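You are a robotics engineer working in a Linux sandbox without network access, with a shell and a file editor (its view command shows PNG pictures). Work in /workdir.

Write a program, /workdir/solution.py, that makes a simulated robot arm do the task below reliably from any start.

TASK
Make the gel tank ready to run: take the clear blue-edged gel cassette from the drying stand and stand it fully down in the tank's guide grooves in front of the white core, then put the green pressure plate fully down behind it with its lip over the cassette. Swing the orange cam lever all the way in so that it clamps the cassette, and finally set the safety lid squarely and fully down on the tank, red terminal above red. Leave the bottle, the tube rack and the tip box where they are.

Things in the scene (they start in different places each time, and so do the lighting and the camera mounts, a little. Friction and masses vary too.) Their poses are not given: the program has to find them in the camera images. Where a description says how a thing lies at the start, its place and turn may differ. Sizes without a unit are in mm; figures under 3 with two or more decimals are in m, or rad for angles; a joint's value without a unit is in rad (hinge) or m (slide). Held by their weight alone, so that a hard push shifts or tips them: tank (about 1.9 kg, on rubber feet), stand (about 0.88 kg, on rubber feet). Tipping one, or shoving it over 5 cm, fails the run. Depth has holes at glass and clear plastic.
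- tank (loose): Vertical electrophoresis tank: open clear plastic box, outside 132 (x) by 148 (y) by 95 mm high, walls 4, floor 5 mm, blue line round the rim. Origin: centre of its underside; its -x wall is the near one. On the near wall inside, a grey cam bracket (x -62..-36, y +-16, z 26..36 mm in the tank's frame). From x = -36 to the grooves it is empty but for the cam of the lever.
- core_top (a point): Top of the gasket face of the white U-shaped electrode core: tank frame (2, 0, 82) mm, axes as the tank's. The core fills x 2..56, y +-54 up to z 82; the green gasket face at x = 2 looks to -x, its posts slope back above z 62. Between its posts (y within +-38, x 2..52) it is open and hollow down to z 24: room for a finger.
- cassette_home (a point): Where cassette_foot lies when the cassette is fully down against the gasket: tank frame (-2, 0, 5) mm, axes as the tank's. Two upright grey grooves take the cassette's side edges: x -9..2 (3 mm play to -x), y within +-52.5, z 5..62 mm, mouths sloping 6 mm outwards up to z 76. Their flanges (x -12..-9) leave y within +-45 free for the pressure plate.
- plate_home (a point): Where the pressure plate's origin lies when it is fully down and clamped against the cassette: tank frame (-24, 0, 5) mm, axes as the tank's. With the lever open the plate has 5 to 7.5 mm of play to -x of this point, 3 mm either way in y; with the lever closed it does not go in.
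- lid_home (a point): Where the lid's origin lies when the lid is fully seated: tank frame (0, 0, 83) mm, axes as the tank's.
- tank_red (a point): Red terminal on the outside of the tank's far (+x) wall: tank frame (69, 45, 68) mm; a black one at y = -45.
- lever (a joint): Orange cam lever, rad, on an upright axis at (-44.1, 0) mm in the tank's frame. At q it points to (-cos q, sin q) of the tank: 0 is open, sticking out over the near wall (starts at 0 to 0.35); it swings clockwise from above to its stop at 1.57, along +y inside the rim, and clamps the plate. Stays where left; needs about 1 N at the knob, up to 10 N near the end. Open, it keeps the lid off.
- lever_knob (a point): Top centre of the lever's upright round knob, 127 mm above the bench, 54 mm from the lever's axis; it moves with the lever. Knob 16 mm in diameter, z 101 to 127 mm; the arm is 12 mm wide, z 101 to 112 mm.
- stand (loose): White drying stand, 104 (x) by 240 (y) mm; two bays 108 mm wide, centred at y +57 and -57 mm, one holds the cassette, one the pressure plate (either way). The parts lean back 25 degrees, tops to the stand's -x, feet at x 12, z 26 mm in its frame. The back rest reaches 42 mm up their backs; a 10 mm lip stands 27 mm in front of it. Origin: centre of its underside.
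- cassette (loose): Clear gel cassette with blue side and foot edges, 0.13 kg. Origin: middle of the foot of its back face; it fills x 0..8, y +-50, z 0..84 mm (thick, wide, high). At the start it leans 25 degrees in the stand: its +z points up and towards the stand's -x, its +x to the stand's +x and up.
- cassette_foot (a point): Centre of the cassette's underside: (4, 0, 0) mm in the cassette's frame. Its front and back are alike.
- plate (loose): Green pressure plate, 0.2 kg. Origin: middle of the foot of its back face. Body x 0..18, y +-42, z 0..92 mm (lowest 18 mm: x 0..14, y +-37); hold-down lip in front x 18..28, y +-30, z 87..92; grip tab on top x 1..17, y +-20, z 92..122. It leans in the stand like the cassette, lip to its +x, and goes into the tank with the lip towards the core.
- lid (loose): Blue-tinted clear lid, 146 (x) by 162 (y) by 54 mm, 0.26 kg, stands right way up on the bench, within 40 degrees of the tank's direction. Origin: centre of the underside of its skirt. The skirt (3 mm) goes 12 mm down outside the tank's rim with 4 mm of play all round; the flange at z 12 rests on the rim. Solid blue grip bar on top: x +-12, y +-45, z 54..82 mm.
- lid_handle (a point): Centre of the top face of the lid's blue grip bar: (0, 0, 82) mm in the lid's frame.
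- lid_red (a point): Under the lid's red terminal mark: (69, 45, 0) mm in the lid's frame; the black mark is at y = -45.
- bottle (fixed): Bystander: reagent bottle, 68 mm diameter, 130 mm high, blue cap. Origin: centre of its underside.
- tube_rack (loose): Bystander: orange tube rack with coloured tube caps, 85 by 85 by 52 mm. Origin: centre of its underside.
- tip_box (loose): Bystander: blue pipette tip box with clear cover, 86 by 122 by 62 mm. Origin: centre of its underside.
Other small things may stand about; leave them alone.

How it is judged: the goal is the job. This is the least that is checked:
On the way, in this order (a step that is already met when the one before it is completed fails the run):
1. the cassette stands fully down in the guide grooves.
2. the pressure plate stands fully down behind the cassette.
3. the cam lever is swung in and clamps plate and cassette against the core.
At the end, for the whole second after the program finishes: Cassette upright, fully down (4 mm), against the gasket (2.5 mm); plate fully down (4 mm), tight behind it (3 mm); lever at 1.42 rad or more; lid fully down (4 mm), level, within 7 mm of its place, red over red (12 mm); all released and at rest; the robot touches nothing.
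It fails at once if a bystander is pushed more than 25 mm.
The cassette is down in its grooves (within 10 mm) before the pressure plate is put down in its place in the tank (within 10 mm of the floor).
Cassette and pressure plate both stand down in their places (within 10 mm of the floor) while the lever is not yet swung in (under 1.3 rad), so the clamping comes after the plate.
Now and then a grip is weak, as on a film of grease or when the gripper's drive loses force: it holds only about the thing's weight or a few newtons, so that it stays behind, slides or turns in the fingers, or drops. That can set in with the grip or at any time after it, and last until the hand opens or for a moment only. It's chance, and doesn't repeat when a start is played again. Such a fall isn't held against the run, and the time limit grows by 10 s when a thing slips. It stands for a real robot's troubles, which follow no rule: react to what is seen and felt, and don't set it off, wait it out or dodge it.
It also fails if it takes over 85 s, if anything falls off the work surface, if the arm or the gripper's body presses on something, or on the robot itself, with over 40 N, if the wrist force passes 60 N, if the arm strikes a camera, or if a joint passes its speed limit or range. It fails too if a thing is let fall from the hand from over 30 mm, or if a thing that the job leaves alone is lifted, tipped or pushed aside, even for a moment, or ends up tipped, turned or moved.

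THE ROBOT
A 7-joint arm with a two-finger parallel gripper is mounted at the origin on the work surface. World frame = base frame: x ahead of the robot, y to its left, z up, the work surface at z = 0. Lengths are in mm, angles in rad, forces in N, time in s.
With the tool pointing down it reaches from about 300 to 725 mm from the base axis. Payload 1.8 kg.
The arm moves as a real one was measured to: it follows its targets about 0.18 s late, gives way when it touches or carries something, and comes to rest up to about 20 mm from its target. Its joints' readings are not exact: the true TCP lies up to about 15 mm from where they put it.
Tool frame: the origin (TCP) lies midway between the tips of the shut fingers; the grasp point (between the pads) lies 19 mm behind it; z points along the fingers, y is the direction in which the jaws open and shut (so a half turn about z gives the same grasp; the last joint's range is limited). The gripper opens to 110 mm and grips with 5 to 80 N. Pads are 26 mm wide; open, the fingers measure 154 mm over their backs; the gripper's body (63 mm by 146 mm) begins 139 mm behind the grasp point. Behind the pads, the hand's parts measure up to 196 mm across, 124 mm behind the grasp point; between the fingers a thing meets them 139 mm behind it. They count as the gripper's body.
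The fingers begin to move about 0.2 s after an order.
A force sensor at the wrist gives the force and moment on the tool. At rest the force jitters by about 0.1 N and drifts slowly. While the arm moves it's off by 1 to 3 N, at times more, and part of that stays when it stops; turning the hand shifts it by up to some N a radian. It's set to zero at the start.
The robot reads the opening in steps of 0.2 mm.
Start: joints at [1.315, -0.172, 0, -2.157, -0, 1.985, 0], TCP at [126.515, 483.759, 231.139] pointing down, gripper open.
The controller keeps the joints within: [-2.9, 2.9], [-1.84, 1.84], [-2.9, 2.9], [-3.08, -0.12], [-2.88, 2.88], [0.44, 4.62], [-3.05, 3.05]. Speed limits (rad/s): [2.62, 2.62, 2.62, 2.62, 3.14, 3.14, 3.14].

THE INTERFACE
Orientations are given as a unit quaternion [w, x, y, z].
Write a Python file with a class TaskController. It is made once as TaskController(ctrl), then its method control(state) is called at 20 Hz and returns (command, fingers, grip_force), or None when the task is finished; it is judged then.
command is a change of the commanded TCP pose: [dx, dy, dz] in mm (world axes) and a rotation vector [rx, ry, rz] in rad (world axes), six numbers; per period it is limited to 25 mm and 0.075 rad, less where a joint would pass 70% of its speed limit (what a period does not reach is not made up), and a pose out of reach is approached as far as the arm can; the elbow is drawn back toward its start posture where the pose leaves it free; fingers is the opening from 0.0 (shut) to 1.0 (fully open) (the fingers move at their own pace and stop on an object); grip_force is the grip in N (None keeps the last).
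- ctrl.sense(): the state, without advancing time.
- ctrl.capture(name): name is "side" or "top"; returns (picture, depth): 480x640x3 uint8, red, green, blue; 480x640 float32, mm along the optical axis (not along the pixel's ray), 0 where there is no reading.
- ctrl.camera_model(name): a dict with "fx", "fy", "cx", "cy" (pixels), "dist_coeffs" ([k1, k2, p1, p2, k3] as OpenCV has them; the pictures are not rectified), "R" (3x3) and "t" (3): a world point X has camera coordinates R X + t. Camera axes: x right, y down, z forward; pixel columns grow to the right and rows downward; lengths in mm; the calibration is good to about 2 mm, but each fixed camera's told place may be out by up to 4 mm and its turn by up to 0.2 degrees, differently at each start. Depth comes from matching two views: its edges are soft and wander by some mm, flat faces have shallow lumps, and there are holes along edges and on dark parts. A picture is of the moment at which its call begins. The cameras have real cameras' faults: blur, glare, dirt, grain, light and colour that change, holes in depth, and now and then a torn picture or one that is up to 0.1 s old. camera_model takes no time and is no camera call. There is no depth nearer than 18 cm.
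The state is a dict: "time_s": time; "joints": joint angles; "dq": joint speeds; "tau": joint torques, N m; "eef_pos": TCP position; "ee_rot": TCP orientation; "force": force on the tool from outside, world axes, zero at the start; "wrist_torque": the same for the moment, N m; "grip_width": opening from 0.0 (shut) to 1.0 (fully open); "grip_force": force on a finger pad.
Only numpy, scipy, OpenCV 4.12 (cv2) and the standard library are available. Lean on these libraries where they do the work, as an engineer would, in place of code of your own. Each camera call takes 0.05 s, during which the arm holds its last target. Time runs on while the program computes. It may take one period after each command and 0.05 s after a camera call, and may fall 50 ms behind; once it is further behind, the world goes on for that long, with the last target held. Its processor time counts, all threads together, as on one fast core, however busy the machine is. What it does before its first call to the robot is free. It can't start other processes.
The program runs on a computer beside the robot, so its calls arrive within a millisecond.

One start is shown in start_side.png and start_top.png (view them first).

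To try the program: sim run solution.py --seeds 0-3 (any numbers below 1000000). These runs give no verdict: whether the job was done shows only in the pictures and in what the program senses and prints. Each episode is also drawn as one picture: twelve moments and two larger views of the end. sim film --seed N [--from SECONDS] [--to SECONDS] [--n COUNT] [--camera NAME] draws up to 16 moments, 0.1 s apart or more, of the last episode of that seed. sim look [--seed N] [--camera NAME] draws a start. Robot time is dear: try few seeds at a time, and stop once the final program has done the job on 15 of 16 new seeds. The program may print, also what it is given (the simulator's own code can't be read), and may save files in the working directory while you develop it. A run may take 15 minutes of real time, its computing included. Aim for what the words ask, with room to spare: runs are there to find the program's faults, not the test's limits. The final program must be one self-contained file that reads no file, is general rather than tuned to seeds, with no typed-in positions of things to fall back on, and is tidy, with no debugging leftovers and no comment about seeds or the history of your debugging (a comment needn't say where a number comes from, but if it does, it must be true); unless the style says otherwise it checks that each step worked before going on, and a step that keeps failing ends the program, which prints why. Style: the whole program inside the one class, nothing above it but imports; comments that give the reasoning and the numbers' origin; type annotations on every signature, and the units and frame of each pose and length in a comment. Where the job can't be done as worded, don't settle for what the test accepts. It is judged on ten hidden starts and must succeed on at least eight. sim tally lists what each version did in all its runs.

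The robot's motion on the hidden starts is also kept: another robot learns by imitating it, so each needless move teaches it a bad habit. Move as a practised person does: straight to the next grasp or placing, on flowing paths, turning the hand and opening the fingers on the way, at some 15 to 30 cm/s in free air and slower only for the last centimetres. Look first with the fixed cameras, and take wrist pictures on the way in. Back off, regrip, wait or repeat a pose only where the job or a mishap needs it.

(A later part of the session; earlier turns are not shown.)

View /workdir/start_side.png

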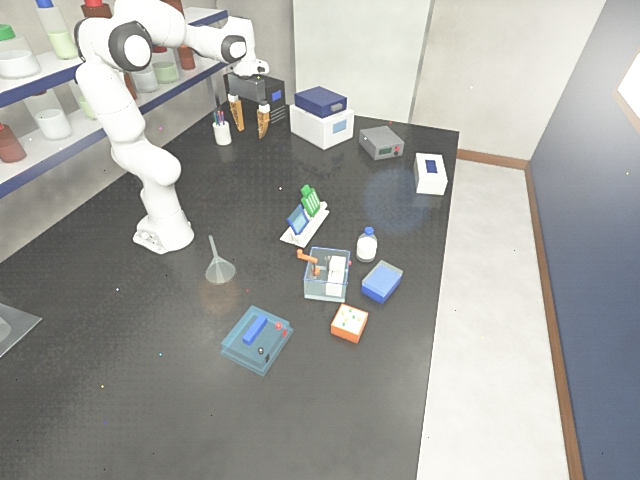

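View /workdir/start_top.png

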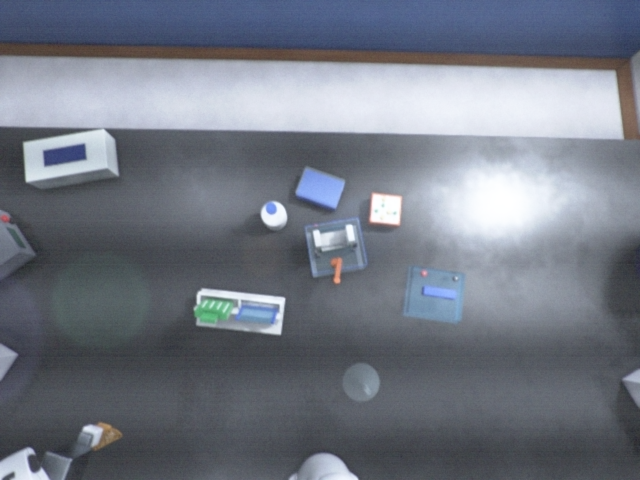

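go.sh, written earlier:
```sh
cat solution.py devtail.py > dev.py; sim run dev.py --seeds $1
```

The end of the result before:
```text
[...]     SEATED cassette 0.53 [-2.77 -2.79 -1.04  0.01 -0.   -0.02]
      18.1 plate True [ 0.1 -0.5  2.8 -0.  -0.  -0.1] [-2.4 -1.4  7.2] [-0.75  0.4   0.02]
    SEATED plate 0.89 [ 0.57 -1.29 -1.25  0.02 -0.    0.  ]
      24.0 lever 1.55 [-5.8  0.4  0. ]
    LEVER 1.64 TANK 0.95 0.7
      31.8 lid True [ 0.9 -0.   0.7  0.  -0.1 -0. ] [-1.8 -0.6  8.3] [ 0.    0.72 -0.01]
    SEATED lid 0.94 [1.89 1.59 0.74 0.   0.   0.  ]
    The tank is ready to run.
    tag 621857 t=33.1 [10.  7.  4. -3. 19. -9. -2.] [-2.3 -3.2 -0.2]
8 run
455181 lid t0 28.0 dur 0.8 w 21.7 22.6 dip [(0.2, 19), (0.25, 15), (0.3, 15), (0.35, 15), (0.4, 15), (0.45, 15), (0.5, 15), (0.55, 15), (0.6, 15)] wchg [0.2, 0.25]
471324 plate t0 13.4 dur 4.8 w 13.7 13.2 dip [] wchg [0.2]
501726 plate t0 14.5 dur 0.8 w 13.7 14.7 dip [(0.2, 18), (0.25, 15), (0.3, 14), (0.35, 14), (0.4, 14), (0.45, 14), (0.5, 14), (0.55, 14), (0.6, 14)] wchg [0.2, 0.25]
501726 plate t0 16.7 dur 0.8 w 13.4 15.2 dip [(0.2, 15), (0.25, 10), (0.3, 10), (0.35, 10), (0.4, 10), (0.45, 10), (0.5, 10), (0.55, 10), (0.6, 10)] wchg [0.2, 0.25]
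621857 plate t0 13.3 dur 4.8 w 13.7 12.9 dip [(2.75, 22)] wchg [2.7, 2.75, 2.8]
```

```bash
cd /workdir && cat solution.py; cat devtail.py; cat go.sh
```

```bash
cd /workdir && cat an.py; ls runs; sim tally
```

```text
import itertools
from typing import Any, Callable, Generator, NamedTuple, Optional, Sequence

import cv2
import numpy as np
from scipy.linalg import block_diag
from scipy.spatial.transform import Rotation


class TaskController:
    """Makes a gel tank ready to run: cassette, pressure plate, cam lever, lid.

    Things are found by fitting the outlines of box models to both fixed cameras. The joint
    readings are too far off for 3 mm of play, so the same outline fit is applied on the way to
    the orange fingers and the carried thing, and a Kalman filter turns it into joint offsets and
    the pose of the thing in the hand. The job is a generator that yields one order per period.

    Units are mm, rad, N and s; px where pictures are meant. A pose is a 4x4 matrix, in the world
    (base) frame unless its comment names another. A change is [shift, rotation vector] in world
    axes, turning about the pose's own origin. A twist [v, w] moves a world point X by v + w x X.
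    """

    Order = tuple[np.ndarray, float, float]
    Steps = Generator[Order, None, Any]

    class Failure(Exception):
        """The job cannot go on; the text says why."""

    class Mishap(Exception):
        """A stage went wrong and may be tried again. Arguments: the stage, what happened."""

    class Camera(NamedTuple):
        matrix: np.ndarray      # px
        distortion: np.ndarray
        pose: np.ndarray        # camera frame in the world

    class View(NamedTuple):
        camera: str
        channels: dict[str, np.ndarray]  # 480x640 images, high on the material they are named for
        robot: list[np.ndarray]          # corners (world) of boxes round the arm at that moment

    class Outline(NamedTuple):
        """One entry for each visible piece of a model's silhouette."""
        rows: np.ndarray    # px that the piece moves outwards per unit of twist
        offset: np.ndarray  # px by which the picture's edge lies outside the piece
        normal: np.ndarray  # outward direction in the picture
        found: np.ndarray   # whether the picture has an edge there at all

    class Fit(NamedTuple):
        change: np.ndarray      # of the filter's state
        covariance: np.ndarray
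        support: float          # share of the silhouette that lies on an edge; nan if it is hidden
        surprise: float         # squared Mahalanobis length of the change

    class Leg(NamedTuple):
        goal: np.ndarray                 # pose of the carried thing, or of the TCP if the hand is empty
        speed: float                     # mm/s
        opening: Optional[float] = None  # mm between the fingers, ordered as the leg begins
        looks: tuple[str, ...] = ()      # cameras used in turn along the leg
        feel: bool = False               # contact is expected: the force is no longer tared

    class Part(NamedTuple):
        grasp: tuple[float, float, float]  # TCP in the thing's frame
        yaw: float      # of the tool's x axis in the thing's frame
        width: float    # between the pads
        wide: float     # opening for the approach
        loose: float    # opening for letting go
        weight: float   # N
        entry_x: float  # of the thing's origin on the way down, tank frame
        seat_x: float   # of the thing's origin at the bottom, tank frame
        seat_z: float
        gate_z: float   # of the thing's origin just before the tight fit begins, tank frame
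        aim: float      # how well it has to be lined up there

    # All three are gripped across their x, so that the pads fix the direction with the least play and a
    # slip can only slide them. Depths and openings let the wedge-shaped near finger clear the lever's hub.
    # The cassette enters the middle of its groove, above the core's top (z 82), and ends against the gasket.
    # The plate goes down the middle of its 5 mm of play; its shoulders (z 18) pass the cassette's top at 71.
    # The last grasp's yaw is the one in which the lever's swing leaves the hand.
    PARTS = {
        "cassette": Part((4, 0, 63), np.pi / 2, 8, 40, 18, 1.3, -7.5, -6.0, 5, 86, 3.5),
        "plate": Part((9, 0, 98), np.pi / 2, 16, 48, 21, 2.0, -26.8, -26.8, 5, 75, 1.5),
        "lid": Part((0, 0, 59), -np.pi / 2, 24, 56, 50, 2.5, 0.0, 0.0, 83, 100, 1.8),
    }
    STAGES = ("cassette", "plate", "lever", "lid", "finish")

    # Boxes (x0, x1, half y, z0, z1) in each thing's frame, from the task's description. The lid's
    # dome, which it does not give, matches the tank's outside in the pictures.
    SHAPES = {
        "tank": ((-66, 66, 74, 0, 95),),
        "lid": ((-73, 73, 81, 0, 12), (-66, 66, 74, 12, 54)),
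        "bar": ((-12, 12, 45, 54, 82),),
        "cassette": ((0, 8, 50, 0, 84),),
        "plate": ((0, 14, 37, 0, 18), (0, 18, 42, 18, 92), (18, 28, 30, 87, 92), (1, 17, 20, 92, 122)),
        "lever": ((-54, 8, 6, 101, 112), (-61, -47, 7, 101, 127)),
    }
    CHANNEL = {"tank": "clear", "bar": "solid", "lid": "blue", "cassette": "blue", "plate": "green", "fingers": "orange"}
    CONTRAST = {"clear": 0.35, "solid": 0.35, "green": 0.04, "blue": 0.04, "orange": 0.06}  # least step of an edge
    LEAN = np.radians(25)
    LEVER_X, LEVER_RADIUS, LEVER_STOP = -44.1, 54.0, 1.57  # axis in the tank frame, knob's distance, rad

    # Modified Denavit-Hartenberg rows (a, alpha in quarter turns, d) of a Franka arm; with the tool's
    # length they reproduce the reported TCP.
    DH = ((0, 0, 333), (0, -1, 0), (0, 1, 316), (82.5, 1, 0), (-82.5, -1, 384), (0, 1, 0), (88, 1, 0))
    TOOL_LENGTH = 348.3
    FULL_OPENING = 110.0
    # Fitted to pictures of this robot: a finger's (distance from the tip, thickness), its half breadth,
    # and the usual offsets of the joint readings (rad), from which the filter starts.
    FINGER, FINGER_HALF = ((0, 3.8), (35, 18.5), (75, 36), (105, 40)), 12.2
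    JOINT_OFFSETS = np.array([0.006, 0.006, 0.001, 0.0, 0.018, -0.007, 0.002])
    # Tuned on a model fitted to logged motion: the delay (s) with which the arm is made to follow its
    # path, each joint's own delay (s), and the lead (rad) that breaks its friction.
    LAG = 0.28
    JOINT_LAG = np.array([0.24, 0.305, 0.235, 0.29, 0.24, 0.27, 0.235])
    JOINT_PLAY = np.array([0.001, 0.001, 0.001, 0.006, 0.015, 0.009, 0.016])

    PERIOD = 0.05
    BLEND = 0.6  # s over which a path's corners, start and end are rounded
    FAST, BRISK, SLOW, CREEP = 280.0, 160.0, 75.0, 30.0  # mm/s
    TURN_RATE = 1.1  # rad/s, under the interface's 1.5
    GRIP_FORCE, TIGHT_GRIP = 40.0, 70.0
    BOTH, SIDE = ("side", "top"), ("side",)

    def __init__(self, ctrl: Any) -> None:
        self.ctrl = ctrl
        self.state: dict[str, Any] = {}
        self.cameras: dict[str, TaskController.Camera] = {}
        self.views: dict[str, TaskController.View] = {}  # the latest of each camera
        self.things: dict[str, np.ndarray] = {}          # where each thing last rested
        self.lever = 0.0                                 # rad
        # The filter's state: 7 joint offsets, a world shift (the cameras' common error) and, as its
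        # last six entries, a change of in_hand in tool axes.
        self.errors = np.r_[self.JOINT_OFFSETS, 0, 0, 0]
        self.covariance = np.diag(np.r_[[0.005] * 7, [2.0] * 3, [0.0] * 6] ** 2)
        self.held: Optional[str] = None
        self.in_hand = np.eye(4)                         # the held thing in the tool frame
        self.gripped_width = 0.0                         # mm, when the grip last was steady
        self.slipped = False                             # a slip was felt and is not yet measured
        self.unchecked: Optional[str] = None             # a stage that is done but not yet seen to be
        self.opening = self.FULL_OPENING                 # mm, as ordered
        self.grip_force = self.GRIP_FORCE                # N, as ordered
        self.tare = np.zeros(3)                          # N, world axes
        self.target = np.eye(4)                          # where the true TCP is to be
        self.commanded = np.eye(4)                       # the sum of the orders given
        self.correction = np.zeros(6)                    # change from the reported TCP to the true one
        self.trim = np.zeros(6)                          # change built up by the servo's integrator
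        self.history: list[tuple[float, np.ndarray, np.ndarray]] = []  # time, wanted reported pose, trim
        self.job = self.run()

    def control(self, state: dict[str, Any]) -> Optional[Order]:
        self.state = state
        try:
            return next(self.job, None)
        except self.Failure as failure:
            print(f"Stopped: {failure}")
            return None

    # ---------------------------------------------------------------- geometry

    @staticmethod
    def pose(position: Sequence[float] = (0, 0, 0), turn: Sequence[float] = (0, 0, 0)) -> np.ndarray:
        result = np.eye(4)
        result[:3, :3] = cv2.Rodrigues(np.array(turn, float))[0]
        result[:3, 3] = position
        return result

    @staticmethod
    def apply(pose: np.ndarray, points: Any) -> np.ndarray:
        return np.asarray(points) @ pose[:3, :3].T + pose[:3, 3]

    @staticmethod
    def difference(a: np.ndarray, b: np.ndarray) -> np.ndarray:
        """The change that takes pose b to pose a."""
        return np.r_[a[:3, 3] - b[:3, 3], Rotation.from_matrix(a[:3, :3] @ b[:3, :3].T).as_rotvec()]

    def moved(self, pose: np.ndarray, change: Sequence[float]) -> np.ndarray:
        """The pose after a change; three numbers are a plain shift."""
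        result = self.pose(pose[:3, 3] + change[:3], change[3:] if len(change) > 3 else (0, 0, 0))
        result[:3, :3] = result[:3, :3] @ pose[:3, :3]
        return result

    def twisted(self, pose: np.ndarray, twist: np.ndarray) -> np.ndarray:
        return self.moved(pose, np.r_[twist[:3] + np.cross(twist[3:], pose[:3, 3]), twist[3:]])

    @staticmethod
    def twists(pose: np.ndarray) -> np.ndarray:
        """Columns: the twists of unit shifts along, and unit turns about, the pose's own axes."""
        axes = pose[:3, :3]
        return np.block([[axes, np.cross(pose[:3, 3], axes.T).T], [np.zeros((3, 3)), axes]])

    def box(self, pose: np.ndarray, x0: float, x1: float, y: float, z0: float, z1: float) -> np.ndarray:
        """World corners of a box given in the pose's frame, reaching from -y to y."""
        return self.apply(pose, list(itertools.product((x0, x1), (-y, y), (z0, z1))))

    def solids(self, name: str, pose: np.ndarray) -> list[np.ndarray]:
        return [self.box(pose, *size) for size in self.SHAPES[name]]

    def on_tank(self, x: float, y: float, z: float) -> np.ndarray:
        """World pose of a point of the tank frame, with the tank's axes."""
        return self.things["tank"] @ self.pose((x, y, z))

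    def lever_pose(self, angle: float) -> np.ndarray:
        """The lever's frame: on its axis at bench level, the knob towards -x."""
        return self.on_tank(self.LEVER_X, 0, 0) @ self.pose(turn=(0, 0, -angle))

    # ---------------------------------------------------------------- the robot

    def links(self) -> list[np.ndarray]:
        """Best estimate of the seven joints' frames and, last, the TCP."""
        frames, frame = [], self.pose(self.errors[7:])
        for (a, quarters, d), angle in zip(self.DH, self.state["joints"] + self.errors[:7]):
            frame = frame @ self.pose((a, 0, 0), (quarters * np.pi / 2, 0, 0)) @ self.pose((0, 0, d), (0, 0, angle))
            frames.append(frame)
        return frames + [frame @ self.pose((0, 0, self.TOOL_LENGTH))]

    def hand(self) -> np.ndarray:
        return self.links()[7]

    def reported(self) -> np.ndarray:
        turn = Rotation.from_quat(self.state["ee_rot"], scalar_first=True).as_rotvec()
        return self.pose(self.state["eef_pos"], turn)

    def width(self) -> float:
        return self.state["grip_width"] * self.FULL_OPENING

    def force(self) -> np.ndarray:
        return self.state["force"] - self.tare

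    @staticmethod
    def arm_twists(frames: list[np.ndarray]) -> np.ndarray:
        """Columns: the hand's twist per unit of each of the ten errors."""
        joints = [np.r_[np.cross(frame[:3, 3], frame[:3, 2]), frame[:3, 2]] for frame in frames[:7]]
        return np.c_[np.transpose(joints), np.eye(6)[:, :3]]

    def speed(self) -> float:
        """Of the TCP, mm/s."""
        frames = self.links()
        twist = self.arm_twists(frames)[:, :7] @ self.state["dq"]
        return float(np.linalg.norm(twist[:3] + np.cross(twist[3:], frames[7][:3, 3])))

    def fingers(self, tool: np.ndarray) -> list[np.ndarray]:
        """World corners of the two fingers."""
        half = self.width() / 2
        corners = np.array([(x, y, -back) for back, thickness in self.FINGER
                            for x in (-self.FINGER_HALF, self.FINGER_HALF) for y in (half, half + thickness)])
        return [self.apply(tool, corners), self.apply(tool, corners * (1, -1, 1))]

    def robot_solids(self) -> list[np.ndarray]:
        """Rough boxes round what can hide an edge: finger mounts, gripper, flange, wrist, forearm; last the fingers."""
        frames = self.links()
        return [self.box(frames[7], -14, 14, self.width() / 2 + 44, -140, -98),
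                self.box(frames[7], -33, 33, 76, -235, -150),
                self.box(frames[6] @ self.pose(turn=(0, 0, np.pi / 4)), -48, 92, 46, 50, 107),
                self.box(frames[6], -46, 46, 46, -85, 60),
                self.box(frames[4], -55, 55, 70, -260, 55),
                self.box(frames[4] @ self.pose((0, 85, 0)), -45, 45, 45, -220, 45)] + self.fingers(frames[7])

    # ---------------------------------------------------------------- pictures

    def project(self, camera: str, points: np.ndarray) -> tuple[np.ndarray, np.ndarray]:
        """Pixels of world points, and their slopes in px per mm."""
        matrix, distortion, pose = self.cameras[camera]
        local = (points - pose[:3, 3]) @ pose[:3, :3]
        pixels, slopes = cv2.projectPoints(local, np.zeros(3), np.zeros(3), matrix, distortion)
        return pixels[:, 0].astype(np.float32), slopes[:, 3:6].reshape(-1, 2, 3) @ pose[:3, :3].T

    def sample(self, view: View, channel: str, points: np.ndarray) -> np.ndarray:
        """A channel's values at a two-dimensional array of world points."""
        pixels = self.project(view.camera, points.reshape(-1, 3))[0].reshape(*points.shape[:2], 2)
        return cv2.remap(view.channels[channel], pixels, None, cv2.INTER_LINEAR)

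    def photograph(self, camera: str, count: int = 1) -> View:
        """Averages some pictures into channels that depend little on the light."""
        self.state = self.ctrl.sense()
        shots = [self.ctrl.capture(camera) for _ in range(count)]
        colour = sum(picture.astype(np.float32) for picture, _ in shots)
        # The middle of both pictures is mostly grey bench, which gives white balance and exposure.
< truncated lines 278-692 >
...ppend(self.Leg(self.moved(up.goal, np.r_[shift, turn * share ** np.array([2.5, 2.5, 1])]), self.FAST, opening))
        return legs

    # ---------------------------------------------------------------- the stages

    def grasp_pose(self, name: str) -> np.ndarray:
        """The TCP in the thing's frame, pointing down it."""
        part = self.PARTS[name]
        return self.pose(part.grasp, (0, 0, part.yaw)) @ self.pose(turn=(np.pi, 0, 0))

    def pick(self, name: str) -> Steps:
        """Comes down along the thing's own upright, looking at the fingers on the way in, and grips it."""
        part = self.PARTS[name]
        grasp = self.things[name] @ self.grasp_pose(name)

        def back(distance: float) -> np.ndarray:
            return grasp @ self.pose((0, 0, -distance))

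        legs = [self.Leg(grasp, self.SLOW, feel=True)]
        away = self.apply(np.linalg.inv(grasp), self.target[:3, 3])  # the TCP, seen from the grasp
        if np.linalg.norm(away) > 30:
            legs = [self.Leg(back(70), self.BRISK, part.wide), self.Leg(back(28), self.SLOW, looks=self.BOTH)] + legs
        if np.linalg.norm(away[:2]) > 40:
            legs = self.cross(back(max(85.0, (180 - grasp[2, 3]) / -grasp[2, 2])), part.wide) + legs
        if (yield from self.follow(legs, lambda: self.force() @ grasp[:3, 2] < -8)):
            self.halt()
            raise self.Mishap(name, f"a finger has landed on the {name}")
        self.confirm()
        self.opening, self.grip_force = 0.0, self.GRIP_FORCE
        yield from self.wait(0.25, trim_gain=3.5)  # the arm arrives while the fingers start
        yield from self.wait(0.5, lambda: self.state["grip_force"] > 0.9 * self.GRIP_FORCE)
        if abs(self.width() - part.width) > 5.5:  # a firm grip reads about 2.3 mm short
            raise self.Mishap(name, f"the fingers have missed the {name}")
        self.take_hold(name)

    def carry_legs(self, name: str) -> list[Leg]:
        """Draws the thing out along its own upright and takes it to 143 mm, 16 mm above knob and tab, over its place."""
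        start = self.target @ self.in_hand
        free = start @ self.pose((0, 0, 25))  # past the stand's 10 mm lip
        above = self.on_tank(self.PARTS[name].entry_x, 0, 143)
        height = 150.0
        if name == "cassette" and (self.things["plate"] - start)[:2, 3] @ (above - start)[:2, 3] > 0:
            height = 170.0  # the way leads over the plate
        return [self.Leg(free, 100), self.Leg(self.moved(free, (0, 0, 30)), 120, looks=self.BOTH),
                self.Leg(self.moved(free, (0, 0, max(30.0, height - free[2, 3]))), self.BRISK), self.Leg(above, self.FAST)]

    def lower(self, name: str, legs: list[Leg], nudge: Sequence[float]) -> Steps:
        """After the given legs, lowers the thing until it meets 6 N; the nudge is (x, y) in the tank frame."""
        part = self.PARTS[name]
        entry = np.array([part.entry_x, 0]) + nudge
        to_tank = np.linalg.inv(self.things["tank"])

        def pace() -> float:
            # Lingers just above the tight fit for as long as the thing is not lined up with it.
            planned, actual = (to_tank @ tool @ self.in_hand for tool in (self.target, self.hand()))
            room = planned[2, 3] - part.gate_z
            miss = np.linalg.norm(actual[:2, 3] - entry)
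            if room < -3 or np.linalg.norm(planned[:2, 3] - entry) > 40:
                return 1.0
            return float(np.clip(max(room / 20, 1 + part.aim - miss), 0.08, 1))

        height = (legs[-1].goal)[2, 3]
        if height > 115:
            legs = legs + [self.Leg(self.on_tank(*entry, 108), 60, looks=self.SIDE)]
        slow_z = part.seat_z + 9
        legs = legs + [self.Leg(self.on_tank(part.seat_x + nudge[0], nudge[1], slow_z), self.SLOW, feel=True),
                       self.Leg(self.on_tank(part.seat_x + nudge[0], nudge[1], part.seat_z - 14), self.CREEP, feel=True)]
        touched = yield from self.follow(legs, lambda: self.force()[2] > 6, pace)
        self.halt()
        return touched

    def place(self, name: str) -> Steps:
        """Seats the held thing and lets go. If it catches, it is lifted off and tried a little to one side."""
        part = self.PARTS[name]
        legs, nudge = self.carry_legs(name), (0.0, 0.0)
        # A catch holds the lid 12 mm up and the others 40 mm or more.
        seated_below = part.seat_z + (6 if name == "lid" else 22)
        # The side camera measures x well and y less so, hence the order.
        for attempt, next_nudge in enumerate(((0, 3.5), (0, -3.5), (0, 0), (-2.5, 0), (2.5, 0), (0, 7), (0, -7), None)):
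            touched = yield from self.lower(name, legs, nudge)
            height = (self.hand() @ self.in_hand)[2, 3]
            if height < seated_below:
                break
            if next_nudge is None:
                raise self.Failure(f"the {name} keeps catching {height - part.seat_z:.0f} mm above its seat")
            print(f"The {name} has caught {height - part.seat_z:.0f} mm above its seat.")
            nudge = next_nudge
            # Where two nudges have not helped, or it caught high up, it may have shifted: take it out and look.
            self.slipped = attempt == 2 or height > 80
            clear = 135 if self.slipped else height + 10
            legs = [self.Leg(self.moved(self.target @ self.in_hand, (0, 0, clear - height - 2)), self.SLOW),
                    self.Leg(self.on_tank(part.entry_x + nudge[0], nudge[1], clear), 20)]
        if touched:
            self.learn_height(part.seat_z)
            self.halt()
        self.held, self.opening = None, part.loose
        yield from self.wait(0.8, lambda: self.width() > part.width + 2)

    def swing_lever(self) -> Steps:
        """Straddles the knob and pushes it round with one finger, so that the hand cannot fight the axis."""
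        opening, lead = 30.0, 8.0  # mm; when the finger touches the 16 mm knob, the TCP leads it by this much

        def at_knob(angle: float, ahead: float = 0.0, z: float = 107.0) -> np.ndarray:
            # At z 107 the tips are 10 mm above the plate's body and 20 mm down the knob.
            return self.lever_pose(angle) @ self.pose((-self.LEVER_RADIUS, ahead, z), (np.pi, 0, 0))

        yield from self.follow([self.rise(142), self.Leg(at_knob(self.lever, z=142), self.BRISK, opening),  # 15 mm above the tab
                                self.Leg(at_knob(self.lever, z=130), 50, looks=self.SIDE), self.Leg(at_knob(self.lever), self.SLOW)])
        self.confirm()
        # The path runs 3 mm past the stop. About 11 N at the knob would begin to tip the tank.
        end = self.LEVER_STOP + 3 / self.LEVER_RADIUS
        arc = [self.Leg(at_knob(angle, lead), 90 if angle < 1.3 else 40, feel=True)
               for angle in np.linspace(self.lever, end, 14)[1:]]

        def resisted() -> bool:
            return np.linalg.norm(self.force()[:2]) > 10.5

        if not (yield from self.follow(arc, resisted)):
            yield from self.wait(self.LAG + 0.1, resisted, 3.5)
        self.halt()
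        knob = self.apply(np.linalg.inv(self.lever_pose(0)) @ self.target, (0, lead, 0))  # frame of the open lever
        self.lever = min(float(np.arctan2(knob[1], -knob[0])), self.LEVER_STOP)
        if self.lever < 1.45:
            raise self.Mishap("lever", f"the lever has stuck at {self.lever:.2f} rad")
        self.target = self.target @ self.pose((0, 4, 0))  # take the finger off the knob before rising

    def seated(self, name: str, views: Sequence[View]) -> bool:
        """Whether the views show the thing in its place; deeper down the tank hides cassette and plate."""
        part = self.PARTS[name]
        seat = self.on_tank(part.seat_x, 0, part.seat_z)
        hiding = self.solids("bar", seat) if name == "lid" else [self.box(seat, -1, 19, 52, -2, 45)]
        pose, support = self.locate(name, seat, (2, 2, 2, 0.02, 0.02, 0.02), views, hiding, (3, 2))
        print("SEATED", name, round(support, 2), self.difference(pose, seat).round(2))
        return support > 0.4 and pose[2, 3] < part.seat_z + 5

    def confirm(self) -> None:
        """Checks the last stage in the pictures taken since, and once more in new ones before it is called wrong."""
        stage, self.unchecked = self.unchecked, None
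        if stage is None:
            return
        cameras = self.SIDE if stage in ("plate", "lid") else self.BOTH  # the arm is still over the tank
        for second_look in (False, True):
            views = [self.photograph(camera, 2) if second_look else self.views[camera] for camera in cameras]
            if self.lever_closed(views) if stage == "lever" else self.seated(stage, views):
                return
        raise self.Mishap(stage, f"the pictures do not show the {stage} in its place")

    def lever_closed(self, views: Sequence[View]) -> bool:
        """Reads the lever's angle anew, and first the tank's pose, as the push may have shifted it."""
        tank, support = self.locate("tank", self.things["tank"], (4, 4, 0, 0, 0, 0.04), views)
        shift = self.solids("tank", tank)[0] - self.solids("tank", self.things["tank"])[0]
        if support > 0.7 and np.abs(shift).max() > 2:  # anything less is the fit's own scatter
            self.things["tank"] = tank
        self.lever = self.read_lever()
        print("LEVER", round(self.lever, 2), "TANK", round(support, 2), np.abs(shift).max().round(1))
        return self.lever > 1.46

    def finish(self) -> Steps:
        yield from self.follow([self.rise(205)])  # 40 mm above the lid's bar
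        self.photograph("side")
        self.confirm()

    def recover(self, name: str) -> Steps:
        """Gets ready to pick the thing again; returns whether it is in its place after all."""
        part = self.PARTS[name]
        if self.held and self.width() > part.width - 4:
            # It has hardly left its rest: put it back and take a fresh grip.
            yield from self.follow([self.Leg(self.things[name], self.SLOW, feel=True)], lambda: self.force()[2] > 6, minding=False)
            self.held, self.opening = None, part.wide
            yield from self.wait(0.8, lambda: self.width() > part.width + 15)
            return False
        self.held, self.opening = None, max(self.opening, part.loose)
        yield from self.follow([self.Leg(self.target @ self.pose((0, 0, -45)), self.SLOW)])
        views = [self.photograph(camera, 2) for camera in self.BOTH]
        if self.seated(name, views):
            return True
        # Fallen back, the lid can have shifted on the bench, the others only along their bays.
        spread = (10, 10, 0, 0, 0, 0.15) if name == "lid" else (0.5, 8, 0.5, 0.005, 0.01, 0.01)
        pose, support = self.locate(name, self.things[name], spread, views, reaches=(7, 5, 3, 2))
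        print("FOUND", round(support, 2), self.difference(pose, self.things[name]).round(2))
        if support < 0.55:
            raise self.Failure(f"the {name} is lost")
        self.things[name] = pose
        return False

    def run(self) -> Steps:
        """The whole job. After a mishap it takes up the stage concerned again, three times at most."""
        self.survey()
        self.state = self.ctrl.sense()
        self.commanded = self.reported()
        self.halt()
        index, mishaps = 0, []
        while index < len(self.STAGES):
            stage = self.STAGES[index]
            try:
                if stage in self.PARTS:
                    yield from self.pick(stage)
                    yield from self.place(stage)
                else:
                    yield from self.swing_lever() if stage == "lever" else self.finish()
                index, self.unchecked = index + 1, stage
            except self.Mishap as mishap:
                stage, reason = mishap.args
                mishaps.append(stage)
                if mishaps.count(stage) > 3:
                    raise self.Failure(f"{reason}, for the fourth time in this stage")
                print(f"Mishap: {reason}.")
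                index = self.STAGES.index(stage)
                if stage in self.PARTS and (yield from self.recover(stage)):
                    index += 1
        print("The tank is ready to run.")


import pickle as _pk, os as _os, time as _tm
_Base = TaskController
class _Ctrl:
    def __init__(s, c, o): s.c=c; s.o=o
    def sense(s): return s.c.sense()
    def camera_model(s, n): return s.c.camera_model(n)
    def capture(s, n):
        st=s.c.sense(); r=s.c.capture(n); o=s.o
        o._shots.append(dict(cam=n,state=st,rgb=r[0],depth=r[1],held=o.held,in_hand=o.in_hand.copy(),errors=o.errors.copy(),cov=o.covariance.copy(),lever=o.lever,things=dict(o.things)))
        return r
class TaskController(_Base):
    def __init__(s, ctrl):
        s._shots=[]; s._log=[]; s._tr=[]; s._raw=ctrl
        super().__init__(_Ctrl(ctrl, s))
    def track(s,view,name,*a,**k):
        r=super().track(view,name,*a,**k); s._tr.append((s.state['time_s'],view.camera,name,r[2],r[3],r[0])); return r
    def lower(s,name,legs,nudge):
        r=yield from super().lower(name,legs,nudge); p=s.PARTS[name]; Ri=s.things['tank'][:3,:3].T
        d=s.difference(np.linalg.inv(s.things['tank'])@s.hand()@s.in_hand,s.pose((p.seat_x,0,p.seat_z)))*[1,1,1,57,57,57]
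        print('  %.1f'%s.state['time_s'],name,r,d.round(1),(Ri@s.force()).round(1),(Ri@(s.state['wrist_torque']-s._log[-5]['st']['wrist_torque'])).round(2)); return r
    def swing_lever(s):
        yield from super().swing_lever(); print('  %.1f lever %.2f'%(s.state['time_s'],s.lever),s.force().round(1))
    def control(s, st):
        t=_tm.process_time(); err=None
        try: r=super().control(st)
        except Exception as e:
            import traceback; traceback.print_exc(); r=None
        if r is not None:
            H=s.history; e=np.array([np.interp(H[-1][0]-s.LAG,[h[0] for h in H],g) for g in np.array([s.difference(h[1],s.reported()) for h in H]).T])
            s._log.append(dict(st=s.state,target=s.target,hand=s.hand(),held=s.held,in_hand=s.in_hand,trim=s.trim.copy(),cmd=s.commanded,cpu=_tm.process_time()-t,opening=s.opening,tare=s.tare.copy(),errors=s.errors,error=e))
        if r is None or (st['time_s']>84 and not hasattr(s,'_sv')): s._sv=1; s._save()
        return r
    def _save(s):
        m={n:s._raw.camera_model(n) for n in('top','side')}
        tag='%06d'%(abs(m['top']['t'][0]*1e3+m['top']['t'][2]*1e4)%1e6); d='/workdir/runs/'+tag; _os.makedirs(d,exist_ok=True)
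        for f in _os.listdir(d): _os.remove(d+'/'+f)
        _pk.dump(dict(log=s._log,tr=s._tr,m=m,cams={k:tuple(v) for k,v in s.cameras.items()},things=s.things,errors=s.errors),open(d+'/log.pkl','wb'))
        for i in range(0,len(s._shots),25):
            _pk.dump([dict(x,depth=x['depth'].astype(np.uint16)) for x in s._shots[i:i+25]],open(d+'/s%03d.pkl'%i,'wb'))
        print('tag',tag,'t=%.1f'%s.state['time_s'],(s.errors[:7]*1e3).round(0),s.errors[7:].round(1))
cat solution.py devtail.py > dev.py; sim run dev.py --seeds $1
```

```text
import pickle,sys,glob,numpy as np,cv2
from solution import TaskController as TC
from t3 import crop
np.set_printoptions(precision=1,suppress=True,linewidth=220)
def run(tag):
    d=pickle.load(open(f'runs/{tag}/log.pkl','rb')); t=TC(None); t.cameras={k:TC.Camera(*v) for k,v in d['cams'].items()}; t.things=d['things']; return d,t
def shots(tag): return sum((pickle.load(open(f,'rb')) for f in sorted(glob.glob(f'runs/{tag}/s*.pkl'))),[])
if __name__=='__main__':
  d,t=run(sys.argv[1]); mode=sys.argv[2]
  if mode=='log':
    a,b,k=map(float,sys.argv[3:6]); Ti=np.linalg.inv(t.things['tank'])
    for l in [l for l in d['log'] if a<=l['st']['time_s']<=b][::int(k)]:
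        g=l['in_hand'] if l['held'] else np.eye(4); H=Ti@l['hand']@g; G=Ti@l['target']@g; e=np.r_[Ti[:3,:3]@-l['error'][:3],Ti[:3,:3]@-l['error'][3:]]
        print('%.2f'%l['st']['time_s'],(l['held'] or '-')[:3],H[:3,3],'err',e[:3],np.degrees(e[3:]),'trim',l['trim'][:3],'F',Ti[:3,:3]@(l['st']['force']-l['tare']),'w %.1f g %.1f'%(l['st']['grip_width']*110,l['st']['grip_force']),'cpu %d'%(l['cpu']*1e3))
  if mode=='tr':
    for x in d['tr']: print('%.2f'%x[0],x[1],x[2],'%.2f %.1f'%x[3:5],x[5][:7]*1e3,x[5][7:13],x[5][13:]*1e3)
    print(d['errors'][:7]*1e3,d['errors'][7:])
  if mode=='im':
    a,b,k=map(float,sys.argv[3:6]); ims=[]
    for s in [s for s in shots(sys.argv[1]) if a<=s['state']['time_s']<=b][::int(k)]:
        t.state=s['state']; t.errors=s['errors']; F=t.links(); S=t.fingers(F[7])+(t.solids(s['held'],F[7]@s['in_hand']) if s['held'] else [])
        im=crop(t,s['rgb'],s['cam'],t.apply(F[7],[0,0,10 if s['held'] else -20]),S,48,4,t.robot_solids()[:-2] if len(sys.argv)>6 else ()); cv2.putText(im,'%.2f'%s['state']['time_s'],(5,20),0,.6,(0,255,0),2); ims.append(im)
    ims+=[ims[0]*0]*(-len(ims)%5); cv2.imwrite('a.png',np.vstack([np.hstack(ims[i:i+5]) for i in range(0,len(ims),5)]))
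266285
292120
455181
471324
486377
489350
501726
502277
508160
621857
694371
780193
version 1, grab.py: 12 runs, on seeds 0-11; peak wrist force 0 N, highest fall 0 mm, largest shift of a thing to be left alone 0 mm
version 2, mv.py: 4 runs, on seeds 0-3; peak wrist force 1 N, highest fall 0 mm, largest shift of a thing to be left alone 0 mm
version 3, dev.py: 2 runs, on seeds 0-1; peak wrist force 9 N, highest fall 0 mm, largest shift of a thing to be left alone 0 mm
version 4, dev.py: 3 runs, on seeds 0-2; peak wrist force 12 N, highest fall 0 mm, largest shift of a thing to be left alone 6 mm
version 5, dev.py: 4 runs, on seeds 0-3; peak wrist force 9 N, highest fall 0 mm, largest shift of a thing to be left alone 2 mm
version 6, dev.py: 8 runs, on seeds 4-11; peak wrist force 14 N, highest fall 0 mm, largest shift of a thing to be left alone 0 mm
version 7, dev.py: 8 runs, on seeds 4-11; peak wrist force 13 N, highest fall 0 mm, largest shift of a thing to be left alone 0 mm
The program as it stands hasn't run.
```

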